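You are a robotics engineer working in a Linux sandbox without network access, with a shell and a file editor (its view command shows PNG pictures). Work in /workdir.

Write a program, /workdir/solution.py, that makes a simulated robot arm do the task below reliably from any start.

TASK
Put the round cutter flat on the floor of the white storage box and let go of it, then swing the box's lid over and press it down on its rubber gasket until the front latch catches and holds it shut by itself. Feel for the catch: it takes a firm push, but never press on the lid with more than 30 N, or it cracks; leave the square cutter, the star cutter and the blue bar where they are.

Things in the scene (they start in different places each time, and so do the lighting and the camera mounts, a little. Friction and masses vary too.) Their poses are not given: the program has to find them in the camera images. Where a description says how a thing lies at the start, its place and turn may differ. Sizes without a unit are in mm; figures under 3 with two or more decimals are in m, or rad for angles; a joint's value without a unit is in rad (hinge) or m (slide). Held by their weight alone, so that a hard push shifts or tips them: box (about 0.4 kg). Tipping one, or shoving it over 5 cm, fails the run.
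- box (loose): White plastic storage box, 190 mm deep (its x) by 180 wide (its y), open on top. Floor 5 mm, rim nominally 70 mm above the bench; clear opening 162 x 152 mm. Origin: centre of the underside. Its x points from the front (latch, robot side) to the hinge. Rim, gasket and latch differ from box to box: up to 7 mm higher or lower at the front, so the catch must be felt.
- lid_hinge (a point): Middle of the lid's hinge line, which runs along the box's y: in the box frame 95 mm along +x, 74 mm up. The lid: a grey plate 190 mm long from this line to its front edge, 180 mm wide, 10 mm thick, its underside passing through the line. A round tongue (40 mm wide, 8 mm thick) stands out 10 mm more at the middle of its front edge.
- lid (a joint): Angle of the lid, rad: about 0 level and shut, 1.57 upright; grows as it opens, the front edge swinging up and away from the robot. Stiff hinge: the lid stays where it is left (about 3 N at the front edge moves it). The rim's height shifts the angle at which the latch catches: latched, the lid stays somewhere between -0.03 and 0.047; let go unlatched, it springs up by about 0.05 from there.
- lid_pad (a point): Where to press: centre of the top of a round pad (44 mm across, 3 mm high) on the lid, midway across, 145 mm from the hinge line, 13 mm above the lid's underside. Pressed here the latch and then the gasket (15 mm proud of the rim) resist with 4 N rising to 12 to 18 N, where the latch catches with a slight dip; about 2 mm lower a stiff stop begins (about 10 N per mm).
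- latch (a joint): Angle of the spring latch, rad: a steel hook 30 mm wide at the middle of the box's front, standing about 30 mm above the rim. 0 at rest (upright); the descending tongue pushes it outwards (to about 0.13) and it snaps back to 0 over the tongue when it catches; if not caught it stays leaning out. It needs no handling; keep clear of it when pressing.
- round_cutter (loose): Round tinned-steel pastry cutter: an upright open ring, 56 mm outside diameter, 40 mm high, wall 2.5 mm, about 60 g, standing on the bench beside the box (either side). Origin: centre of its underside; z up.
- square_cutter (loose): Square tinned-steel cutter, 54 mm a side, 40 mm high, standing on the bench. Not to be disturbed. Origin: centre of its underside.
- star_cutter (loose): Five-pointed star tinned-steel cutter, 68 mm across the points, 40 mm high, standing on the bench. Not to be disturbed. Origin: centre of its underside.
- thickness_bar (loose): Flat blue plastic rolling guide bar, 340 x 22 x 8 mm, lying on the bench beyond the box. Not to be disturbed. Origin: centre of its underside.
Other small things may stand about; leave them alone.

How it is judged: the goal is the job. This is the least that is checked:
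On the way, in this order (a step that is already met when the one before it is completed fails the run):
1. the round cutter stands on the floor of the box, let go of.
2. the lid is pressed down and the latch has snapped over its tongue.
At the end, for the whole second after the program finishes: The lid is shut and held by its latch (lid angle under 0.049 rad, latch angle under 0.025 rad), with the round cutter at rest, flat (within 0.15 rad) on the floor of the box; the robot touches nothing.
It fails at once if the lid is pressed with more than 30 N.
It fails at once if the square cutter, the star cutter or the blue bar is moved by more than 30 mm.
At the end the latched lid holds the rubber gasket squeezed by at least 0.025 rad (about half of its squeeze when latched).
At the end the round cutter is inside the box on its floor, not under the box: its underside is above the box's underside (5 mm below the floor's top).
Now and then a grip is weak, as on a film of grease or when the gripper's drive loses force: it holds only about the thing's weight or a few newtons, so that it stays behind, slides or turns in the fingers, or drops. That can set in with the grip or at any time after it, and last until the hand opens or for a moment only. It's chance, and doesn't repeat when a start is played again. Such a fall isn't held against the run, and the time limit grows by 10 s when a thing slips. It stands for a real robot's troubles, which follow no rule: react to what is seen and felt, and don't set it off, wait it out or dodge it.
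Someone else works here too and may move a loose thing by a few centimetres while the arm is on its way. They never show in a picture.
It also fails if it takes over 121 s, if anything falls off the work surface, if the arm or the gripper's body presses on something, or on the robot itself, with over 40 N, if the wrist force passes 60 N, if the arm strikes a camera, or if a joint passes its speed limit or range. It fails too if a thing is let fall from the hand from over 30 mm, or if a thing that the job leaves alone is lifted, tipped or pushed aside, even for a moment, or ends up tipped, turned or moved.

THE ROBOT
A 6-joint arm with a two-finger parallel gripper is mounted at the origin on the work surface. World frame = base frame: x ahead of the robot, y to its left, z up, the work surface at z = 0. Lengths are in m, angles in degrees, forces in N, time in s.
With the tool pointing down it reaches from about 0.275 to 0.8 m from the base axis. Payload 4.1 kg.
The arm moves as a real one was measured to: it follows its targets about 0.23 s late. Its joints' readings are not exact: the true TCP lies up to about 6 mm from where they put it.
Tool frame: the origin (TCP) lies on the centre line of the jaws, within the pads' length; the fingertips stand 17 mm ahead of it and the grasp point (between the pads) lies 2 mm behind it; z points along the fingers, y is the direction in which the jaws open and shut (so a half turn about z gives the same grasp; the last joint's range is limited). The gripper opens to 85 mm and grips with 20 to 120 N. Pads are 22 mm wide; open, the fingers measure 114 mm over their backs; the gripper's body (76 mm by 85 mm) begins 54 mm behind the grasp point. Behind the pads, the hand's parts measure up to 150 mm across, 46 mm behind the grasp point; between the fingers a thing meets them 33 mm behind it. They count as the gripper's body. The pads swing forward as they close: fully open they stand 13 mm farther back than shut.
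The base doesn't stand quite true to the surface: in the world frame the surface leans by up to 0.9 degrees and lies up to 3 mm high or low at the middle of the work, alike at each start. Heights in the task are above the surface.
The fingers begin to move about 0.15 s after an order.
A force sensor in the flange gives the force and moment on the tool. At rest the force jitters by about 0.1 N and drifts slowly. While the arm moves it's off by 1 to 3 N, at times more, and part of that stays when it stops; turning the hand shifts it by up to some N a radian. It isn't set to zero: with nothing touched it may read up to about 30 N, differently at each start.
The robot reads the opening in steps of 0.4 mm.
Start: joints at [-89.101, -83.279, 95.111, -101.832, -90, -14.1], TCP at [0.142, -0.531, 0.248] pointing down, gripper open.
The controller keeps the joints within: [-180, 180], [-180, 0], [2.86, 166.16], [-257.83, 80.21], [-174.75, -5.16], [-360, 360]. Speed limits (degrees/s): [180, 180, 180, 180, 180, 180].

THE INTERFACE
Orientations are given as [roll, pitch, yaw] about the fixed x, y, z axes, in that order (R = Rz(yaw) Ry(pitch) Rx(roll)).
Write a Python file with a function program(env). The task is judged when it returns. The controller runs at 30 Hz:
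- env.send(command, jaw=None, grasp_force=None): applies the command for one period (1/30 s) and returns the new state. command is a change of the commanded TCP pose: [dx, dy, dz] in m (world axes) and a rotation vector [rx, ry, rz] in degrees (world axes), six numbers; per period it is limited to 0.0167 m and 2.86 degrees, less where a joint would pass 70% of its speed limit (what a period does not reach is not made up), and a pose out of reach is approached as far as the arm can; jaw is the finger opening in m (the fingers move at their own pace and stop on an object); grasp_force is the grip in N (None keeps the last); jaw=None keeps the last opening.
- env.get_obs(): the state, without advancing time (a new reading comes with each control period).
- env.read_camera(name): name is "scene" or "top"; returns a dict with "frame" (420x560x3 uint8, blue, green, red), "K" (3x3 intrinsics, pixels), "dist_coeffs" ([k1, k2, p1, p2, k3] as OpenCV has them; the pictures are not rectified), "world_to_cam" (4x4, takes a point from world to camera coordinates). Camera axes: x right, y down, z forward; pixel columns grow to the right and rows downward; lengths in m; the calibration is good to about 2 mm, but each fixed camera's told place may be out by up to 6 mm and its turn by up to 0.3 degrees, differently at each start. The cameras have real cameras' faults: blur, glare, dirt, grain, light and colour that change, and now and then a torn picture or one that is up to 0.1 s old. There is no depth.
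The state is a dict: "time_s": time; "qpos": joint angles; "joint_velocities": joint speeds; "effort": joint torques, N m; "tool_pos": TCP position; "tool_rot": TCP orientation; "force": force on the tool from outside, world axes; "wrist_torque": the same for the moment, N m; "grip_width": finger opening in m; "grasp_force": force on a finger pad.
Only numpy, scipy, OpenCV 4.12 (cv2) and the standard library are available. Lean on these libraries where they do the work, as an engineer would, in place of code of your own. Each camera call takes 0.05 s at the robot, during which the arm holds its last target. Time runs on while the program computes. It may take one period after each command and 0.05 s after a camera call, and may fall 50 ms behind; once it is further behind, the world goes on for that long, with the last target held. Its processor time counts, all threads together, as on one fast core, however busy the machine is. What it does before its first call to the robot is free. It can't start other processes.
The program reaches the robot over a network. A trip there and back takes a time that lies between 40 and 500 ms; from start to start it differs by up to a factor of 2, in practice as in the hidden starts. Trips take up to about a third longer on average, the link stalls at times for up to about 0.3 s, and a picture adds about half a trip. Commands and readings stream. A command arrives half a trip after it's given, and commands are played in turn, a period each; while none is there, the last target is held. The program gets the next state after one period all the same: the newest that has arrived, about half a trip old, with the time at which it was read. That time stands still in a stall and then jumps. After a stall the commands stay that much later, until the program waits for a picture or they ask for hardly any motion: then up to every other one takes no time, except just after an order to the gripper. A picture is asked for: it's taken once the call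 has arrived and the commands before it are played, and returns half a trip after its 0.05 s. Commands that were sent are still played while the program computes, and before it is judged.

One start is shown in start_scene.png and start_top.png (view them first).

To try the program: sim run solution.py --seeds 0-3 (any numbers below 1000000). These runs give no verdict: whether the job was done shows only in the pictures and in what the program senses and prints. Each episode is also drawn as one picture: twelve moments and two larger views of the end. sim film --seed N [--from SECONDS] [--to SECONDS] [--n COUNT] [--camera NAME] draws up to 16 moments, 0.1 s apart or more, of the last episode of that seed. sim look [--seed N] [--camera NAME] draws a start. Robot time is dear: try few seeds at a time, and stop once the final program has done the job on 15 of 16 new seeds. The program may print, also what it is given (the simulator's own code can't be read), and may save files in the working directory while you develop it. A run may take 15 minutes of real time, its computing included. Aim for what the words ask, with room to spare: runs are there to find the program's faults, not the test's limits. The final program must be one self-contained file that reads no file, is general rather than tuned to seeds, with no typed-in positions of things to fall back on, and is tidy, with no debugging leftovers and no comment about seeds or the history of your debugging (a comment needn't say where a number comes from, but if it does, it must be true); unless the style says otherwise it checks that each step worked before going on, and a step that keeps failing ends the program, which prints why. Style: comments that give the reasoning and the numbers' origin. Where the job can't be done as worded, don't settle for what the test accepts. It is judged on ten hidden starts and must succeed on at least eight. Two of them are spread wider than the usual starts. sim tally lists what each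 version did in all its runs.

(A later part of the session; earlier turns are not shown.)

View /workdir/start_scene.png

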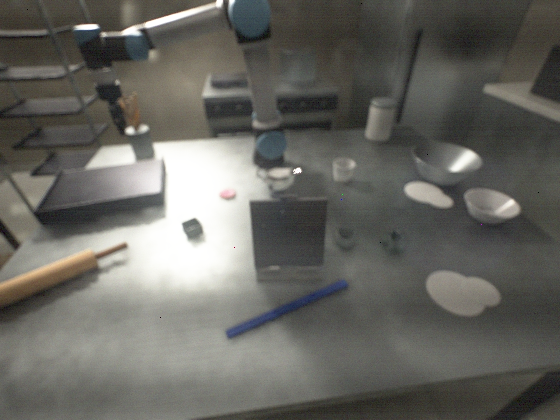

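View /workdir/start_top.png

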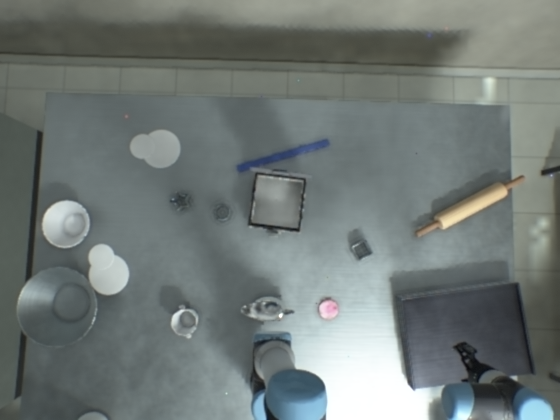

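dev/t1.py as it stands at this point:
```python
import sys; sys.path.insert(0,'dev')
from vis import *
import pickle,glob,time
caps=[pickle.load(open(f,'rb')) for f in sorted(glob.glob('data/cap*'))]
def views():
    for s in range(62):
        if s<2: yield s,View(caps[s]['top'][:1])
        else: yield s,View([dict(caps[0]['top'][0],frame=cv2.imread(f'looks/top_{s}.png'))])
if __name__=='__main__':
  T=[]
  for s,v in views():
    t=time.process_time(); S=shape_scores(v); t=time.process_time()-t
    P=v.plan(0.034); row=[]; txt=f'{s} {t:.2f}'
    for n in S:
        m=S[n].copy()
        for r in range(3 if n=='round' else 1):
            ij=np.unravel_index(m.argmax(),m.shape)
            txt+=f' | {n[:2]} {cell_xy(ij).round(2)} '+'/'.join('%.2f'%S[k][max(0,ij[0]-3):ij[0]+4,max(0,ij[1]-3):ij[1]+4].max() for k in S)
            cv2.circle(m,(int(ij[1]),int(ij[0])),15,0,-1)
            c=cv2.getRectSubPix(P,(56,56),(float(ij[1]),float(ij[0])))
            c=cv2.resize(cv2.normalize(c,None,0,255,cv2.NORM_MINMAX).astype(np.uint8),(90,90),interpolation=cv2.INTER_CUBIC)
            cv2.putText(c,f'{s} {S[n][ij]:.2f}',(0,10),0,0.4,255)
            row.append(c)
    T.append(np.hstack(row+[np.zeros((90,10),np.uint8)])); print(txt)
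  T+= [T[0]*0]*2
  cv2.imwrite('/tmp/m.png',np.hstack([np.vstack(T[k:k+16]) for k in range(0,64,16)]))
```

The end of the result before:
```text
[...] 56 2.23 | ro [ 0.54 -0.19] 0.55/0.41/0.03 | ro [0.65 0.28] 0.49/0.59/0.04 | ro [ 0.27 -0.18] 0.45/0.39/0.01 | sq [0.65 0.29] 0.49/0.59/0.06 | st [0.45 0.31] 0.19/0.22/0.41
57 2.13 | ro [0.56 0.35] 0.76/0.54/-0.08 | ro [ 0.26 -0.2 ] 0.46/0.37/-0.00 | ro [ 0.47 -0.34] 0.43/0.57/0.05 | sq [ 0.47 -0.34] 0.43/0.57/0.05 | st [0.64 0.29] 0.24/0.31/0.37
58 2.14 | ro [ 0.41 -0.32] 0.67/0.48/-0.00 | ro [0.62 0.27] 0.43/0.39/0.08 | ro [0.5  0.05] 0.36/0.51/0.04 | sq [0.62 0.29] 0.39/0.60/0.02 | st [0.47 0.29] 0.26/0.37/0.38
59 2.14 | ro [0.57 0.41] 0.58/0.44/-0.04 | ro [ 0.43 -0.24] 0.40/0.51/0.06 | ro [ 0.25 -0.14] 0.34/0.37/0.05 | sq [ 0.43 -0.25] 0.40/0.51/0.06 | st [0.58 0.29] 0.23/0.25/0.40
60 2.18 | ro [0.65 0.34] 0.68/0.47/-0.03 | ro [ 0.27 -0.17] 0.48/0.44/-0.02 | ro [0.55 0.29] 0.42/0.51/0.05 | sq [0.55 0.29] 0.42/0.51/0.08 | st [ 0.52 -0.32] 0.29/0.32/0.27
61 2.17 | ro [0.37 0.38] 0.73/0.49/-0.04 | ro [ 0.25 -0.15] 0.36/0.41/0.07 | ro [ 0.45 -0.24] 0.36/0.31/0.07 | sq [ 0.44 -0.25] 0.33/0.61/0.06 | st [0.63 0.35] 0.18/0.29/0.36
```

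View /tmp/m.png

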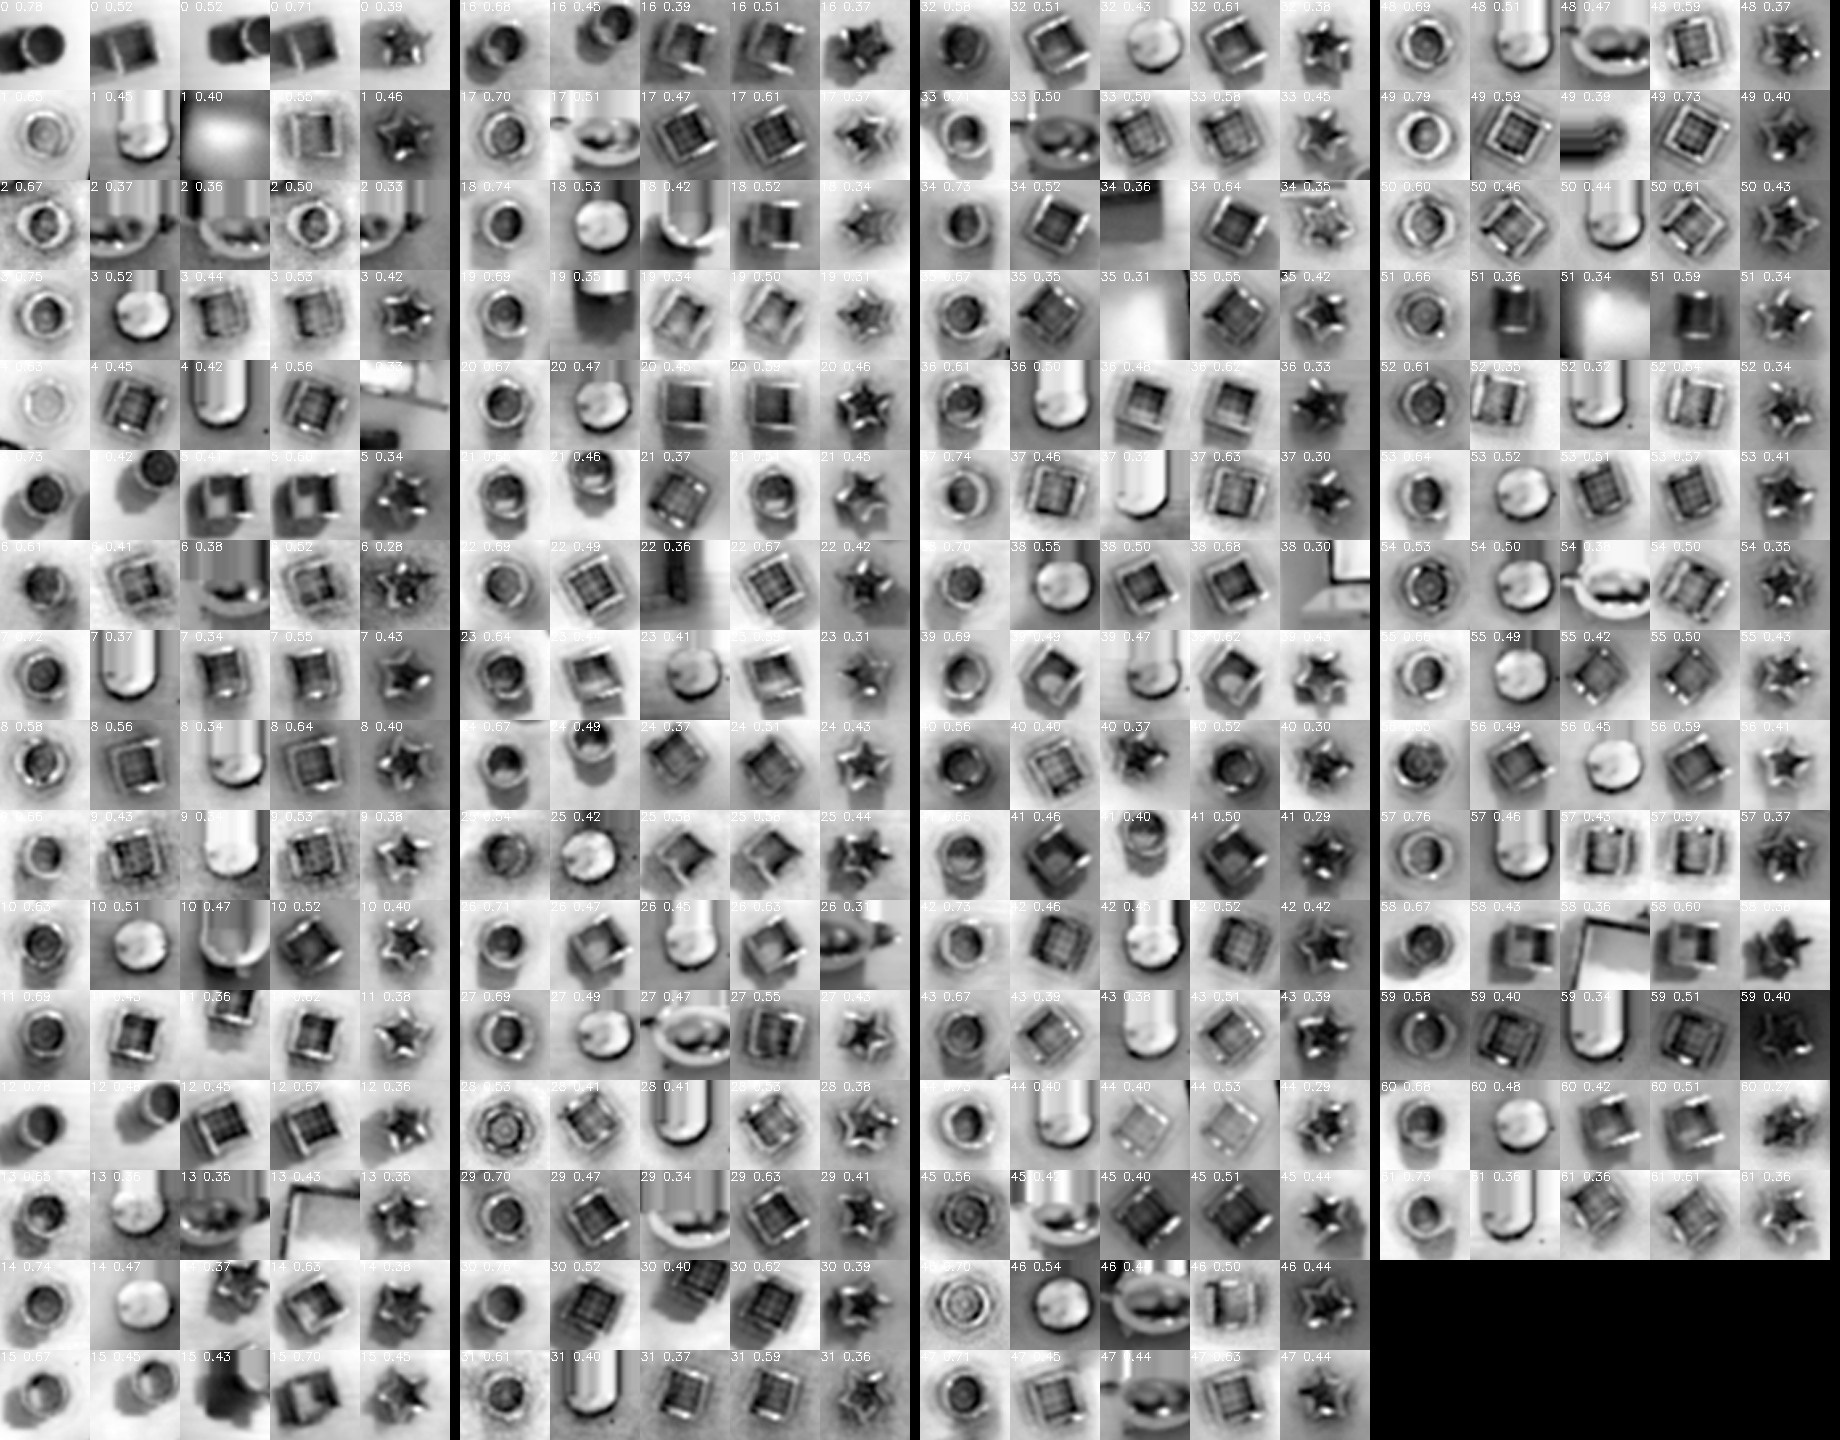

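```bash
cd /workdir; cat >> dev/vis.py <<'E'

def to_world(box, p):
    c,s = np.cos(box[2]), np.sin(box[2])
    p = np.asarray(p, float)
    return np.stack([box[0]+c*p[...,0]-s*p[...,1], box[1]+s*p[...,0]+c*p[...,1], p[...,2]], -1)

def gasket_points(hx, hy, n=20):
    t = np.linspace(-0.9,0.9,n); o=np.ones(n); z=o*0.08
    return np.array([np.c_[-hx*o,hy*t,z], np.c_[hx*t,hy*o,z], np.c_[hx*t,-hy*o,z], np.c_[hx*o,hy*t,z]])
def gasket_score(v, box, hx=.086, hy=.081):
    i,m,o = (v.sample(to_world(box,gasket_points(hx+d,hy+d))) for d in (-.009,0,.009))
    return np.tanh(((i+o)/2-m - 0.25*abs(i-o))/0.6).mean(1)
def find_box(v):
    P = v.plan(0.08)
    dark = np.tanh(cv2.morphologyEx(P, cv2.MORPH_BLACKHAT, np.ones((9,9)))/0.6)
    dark = cv2.resize(dark,None,fx=.5,fy=.5,interpolation=cv2.INTER_AREA)
    best=(-1,)
    for yaw in np.radians(np.arange(-42,43,3)):
        k=np.zeros((65,65),np.float32)
        ij=np.rint(to_world((0,0,yaw),gasket_points(.086,.081,40))[...,:2]/(2*CELL)).astype(int)+32
        k[ij[...,0],ij[...,1]]=1
        m=cv2.filter2D(dark,-1,k/k.sum(),borderType=cv2.BORDER_CONSTANT)
        ij=np.unravel_index(m.argmax(),m.shape)
        if m[ij]>best[0]: best=(m[ij],*cell_xy(2*np.array(ij)+.5),yaw)
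    return best
E
cat > dev/t2.py <<'E'
from t1 import *
cv2.setNumThreads(1)
T=[]
for s,v in views():
    t=time.process_time()
    b=find_box(v); x0=np.r_[b[1:],.086,.081]
    r=optimize.minimize(lambda p:-gasket_score(v,p[:3],*p[3:]).mean(),x0,method='Nelder-Mead',options=dict(initial_simplex=x0+np.vstack([np.zeros(5),np.diag([.003,.003,.03,.002,.002])]),xatol=2e-4,fatol=1e-3))
    print(s,round(b[0],2),r.x.round(4),gasket_score(v,r.x[:3],*r.x[3:]).round(2),round(time.process_time()-t,2))
    g=np.stack(np.meshgrid(np.arange(.22,-.13,-.002),np.arange(.13,-.13,-.002),[.08],indexing='ij'),-1)[:,:,0]
    T.append(cv2.normalize(v.sample(to_world(r.x,g)),None,0,255,cv2.NORM_MINMAX).astype(np.uint8))
cv2.imwrite('/tmp/m.png',np.vstack([np.hstack(T[k:k+12]) for k in range(0,60,12)]))
E
python3 dev/t2.py
```

View /tmp/m.png

```text
0 0.51 [0.5297 0.1612 0.2181 0.0858 0.0826] [0.84 0.64 0.51 0.51] 0.45
1 0.56 [ 0.5242 -0.0716 -0.2426  0.0871  0.0826] [0.82 0.47 0.78 0.28] 0.48
2 0.74 [ 0.5879  0.0344 -0.2414  0.0863  0.0828] [0.93 0.67 0.8  0.92] 0.45
3 0.65 [ 0.5627  0.0077 -0.0118  0.087   0.0828] [0.83 0.6  0.81 0.86] 0.45
4 0.74 [ 0.5563  0.1015 -0.2524  0.0861  0.0823] [0.83 0.79 0.74 0.79] 0.41
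5 0.51 [ 0.6026  0.0033 -0.1093  0.0865  0.0833] [0.82 0.61 0.51 0.76] 0.41
6 0.53 [ 0.5116  0.1131 -0.0836  0.0846  0.0832] [0.8  0.74 0.62 0.24] 0.42
7 0.72 [ 0.5561 -0.0344 -0.1857  0.0875  0.0832] [0.85 0.79 0.76 0.9 ] 0.4
8 0.65 [0.5233 0.016  0.0941 0.0852 0.0826] [0.89 0.81 0.85 0.17] 0.43
9 0.63 [ 0.5922 -0.0895  0.1469  0.0858  0.0823] [0.83 0.56 0.69 0.74] 0.41
10 0.71 [ 0.635   0.0474 -0.23    0.0863  0.083 ] [0.91 0.7  0.76 0.94] 0.42
11 0.55 [ 0.6011 -0.0182 -0.2459  0.0857  0.082 ] [0.61 0.55 0.52 0.68] 0.41
12 0.56 [ 0.5598 -0.004  -0.1856  0.0865  0.0831] [0.86 0.66 0.65 0.7 ] 0.4
13 0.57 [ 0.5418 -0.0616 -0.1194  0.0862  0.0824] [0.75 0.51 0.62 0.67] 0.39
14 0.52 [0.624  0.0525 0.1459 0.087  0.0835] [0.81 0.6  0.56 0.74] 0.4
15 0.65 [ 0.5651 -0.0732 -0.2586  0.0857  0.0826] [0.88 0.55 0.73 0.78] 0.43
16 0.6 [ 0.5683 -0.1025 -0.0711  0.0858  0.0823] [0.83 0.61 0.65 0.75] 0.4
17 0.56 [ 0.5309 -0.1007 -0.1064  0.0872  0.0831] [0.8  0.47 0.59 0.83] 0.4
18 0.63 [ 0.6302  0.0687 -0.246   0.086   0.0825] [0.88 0.66 0.52 0.81] 0.4
19 0.49 [ 0.5017 -0.0203 -0.25    0.0823  0.0824] [0.8  0.54 0.79 0.21] 0.4
20 0.7 [ 0.5372  0.0648 -0.0077  0.0866  0.0828] [0.89 0.58 0.81 0.92] 0.41
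21 0.62 [ 0.522   0.011  -0.2204  0.0877  0.0839] [0.84 0.55 0.74 0.92] 0.4
22 0.28 [0.5865 0.0125 0.0642 0.087  0.0846] [0.43 0.64 0.64 0.21] 0.4
23 0.68 [ 0.536   0.0834 -0.2427  0.0858  0.0826] [0.83 0.71 0.65 0.87] 0.4
24 0.69 [ 5.931e-01 -1.000e-04 -2.740e-02  8.730e-02  8.370e-02] [0.92 0.7  0.68 0.94] 0.41
25 0.5 [ 0.5715 -0.1676 -0.0646  0.0845  0.0815] [0.81 0.65 0.68 0.17] 0.4
26 0.51 [0.5589 0.0592 0.0737 0.0858 0.0828] [0.85 0.55 0.47 0.79] 0.42
27 0.77 [ 0.5445 -0.1446 -0.1294  0.0858  0.0816] [0.83 0.79 0.83 0.92] 0.41
28 0.7 [ 0.5487 -0.0482 -0.2668  0.0854  0.0823] [0.78 0.76 0.73 0.65] 0.41
29 0.74 [ 0.5369 -0.1216 -0.1171  0.0877  0.0837] [0.74 0.83 0.83 0.94] 0.4
30 0.56 [0.5585 0.096  0.0596 0.0872 0.0834] [0.85 0.74 0.58 0.79] 0.4
31 0.7 [ 0.5548 -0.0046 -0.0546  0.0862  0.0821] [0.83 0.54 0.83 0.87] 0.39
32 0.54 [ 0.5301 -0.0892 -0.0871  0.0878  0.0829] [0.55 0.6  0.58 0.75] 0.39
33 0.48 [ 0.5954 -0.0532 -0.168   0.089   0.0847] [0.85 0.7  0.57 0.7 ] 0.4
34 0.59 [0.4945 0.1549 0.0314 0.0847 0.0813] [0.88 0.82 0.68 0.16] 0.41
35 0.48 [ 0.5413 -0.0905  0.2104  0.0891  0.0835] [0.79 0.51 0.78 0.22] 0.41
36 0.69 [ 0.5209 -0.094  -0.0781  0.0868  0.0821] [0.82 0.54 0.83 0.77] 0.4
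37 0.52 [ 0.5766 -0.0191  0.097   0.0875  0.0844] [0.81 0.59 0.6  0.77] 0.41
38 0.62 [ 0.5901 -0.0947  0.0266  0.0866  0.0824] [0.83 0.61 0.63 0.81] 0.42
39 0.41 [ 0.5322 -0.0115 -0.1105  0.0851  0.0815] [0.77 0.32 0.33 0.3 ] 0.48
40 0.58 [ 0.5338 -0.066  -0.225   0.0862  0.0828] [0.83 0.56 0.66 0.76] 0.43
41 0.52 [ 0.5972 -0.0666  0.1449  0.0886  0.0841] [0.67 0.56 0.7  0.74] 0.47
42 0.61 [ 0.5251 -0.0575  0.0523  0.0866  0.083 ] [0.87 0.61 0.76 0.59] 0.43
43 0.65 [ 0.5351 -0.1502  0.1372  0.0886  0.084 ] [0.83 0.69 0.81 0.88] 0.41
44 0.72 [ 0.4883 -0.1155  0.2422  0.0859  0.0825] [0.71 0.64 0.8  0.85] 0.4
45 0.53 [ 0.5782 -0.0815  0.1334  0.0857  0.084 ] [0.93 0.59 0.82 0.27] 0.42
46 0.68 [ 0.5596 -0.0577  0.0511  0.0875  0.0824] [0.71 0.69 0.76 0.85] 0.41
47 0.49 [ 0.5644 -0.0324 -0.1865  0.0876  0.0841] [0.81 0.67 0.66 0.17] 0.42
48 0.67 [ 0.6042 -0.0147  0.0498  0.0882  0.0839] [0.85 0.78 0.74 0.85] 0.42
49 0.6 [0.5002 0.0979 0.0604 0.0862 0.0826] [ 0.94  0.84  0.69 -0.3 ] 0.42
50 0.67 [ 0.5692 -0.0573  0.2198  0.0887  0.0843] [0.83 0.76 0.86 0.91] 0.46
51 0.49 [ 0.5367  0.0354 -0.1842  0.0889  0.0823] [0.8  0.66 0.72 0.14] 0.42
52 0.77 [ 0.5157  0.0634 -0.2574  0.0874  0.0828] [0.85 0.85 0.81 0.88] 0.41
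53 0.48 [0.6172 0.1098 0.2211 0.087  0.084 ] [0.85 0.68 0.66 0.31] 0.42
54 0.73 [ 0.5519 -0.028   0.0297  0.0871  0.0827] [0.9  0.73 0.74 0.91] 0.42
55 0.65 [ 0.6103  0.0715 -0.1548  0.086   0.0821] [0.84 0.72 0.58 0.79] 0.41
56 0.74 [ 0.5582 -0.0304  0.1131  0.0864  0.0817] [0.81 0.65 0.81 0.85] 0.41
57 0.66 [ 0.5151 -0.0874 -0.0943  0.0878  0.0835] [0.74 0.68 0.77 0.88] 0.42
58 0.46 [ 0.5677  0.0873 -0.1794  0.086   0.0825] [0.84 0.69 0.55 0.22] 0.43
59 0.36 [ 0.5678  0.1286 -0.0992  0.0892  0.0848] [0.57 0.43 0.48 0.46] 0.44
60 0.51 [ 0.5118 -0.1508  0.2005  0.0866  0.0818] [ 0.76  0.62  0.63 -0.04] 0.42
61 0.62 [ 0.5074 -0.0265  0.0815  0.0874  0.0831] [0.83 0.69 0.63 0.79] 0.43
```

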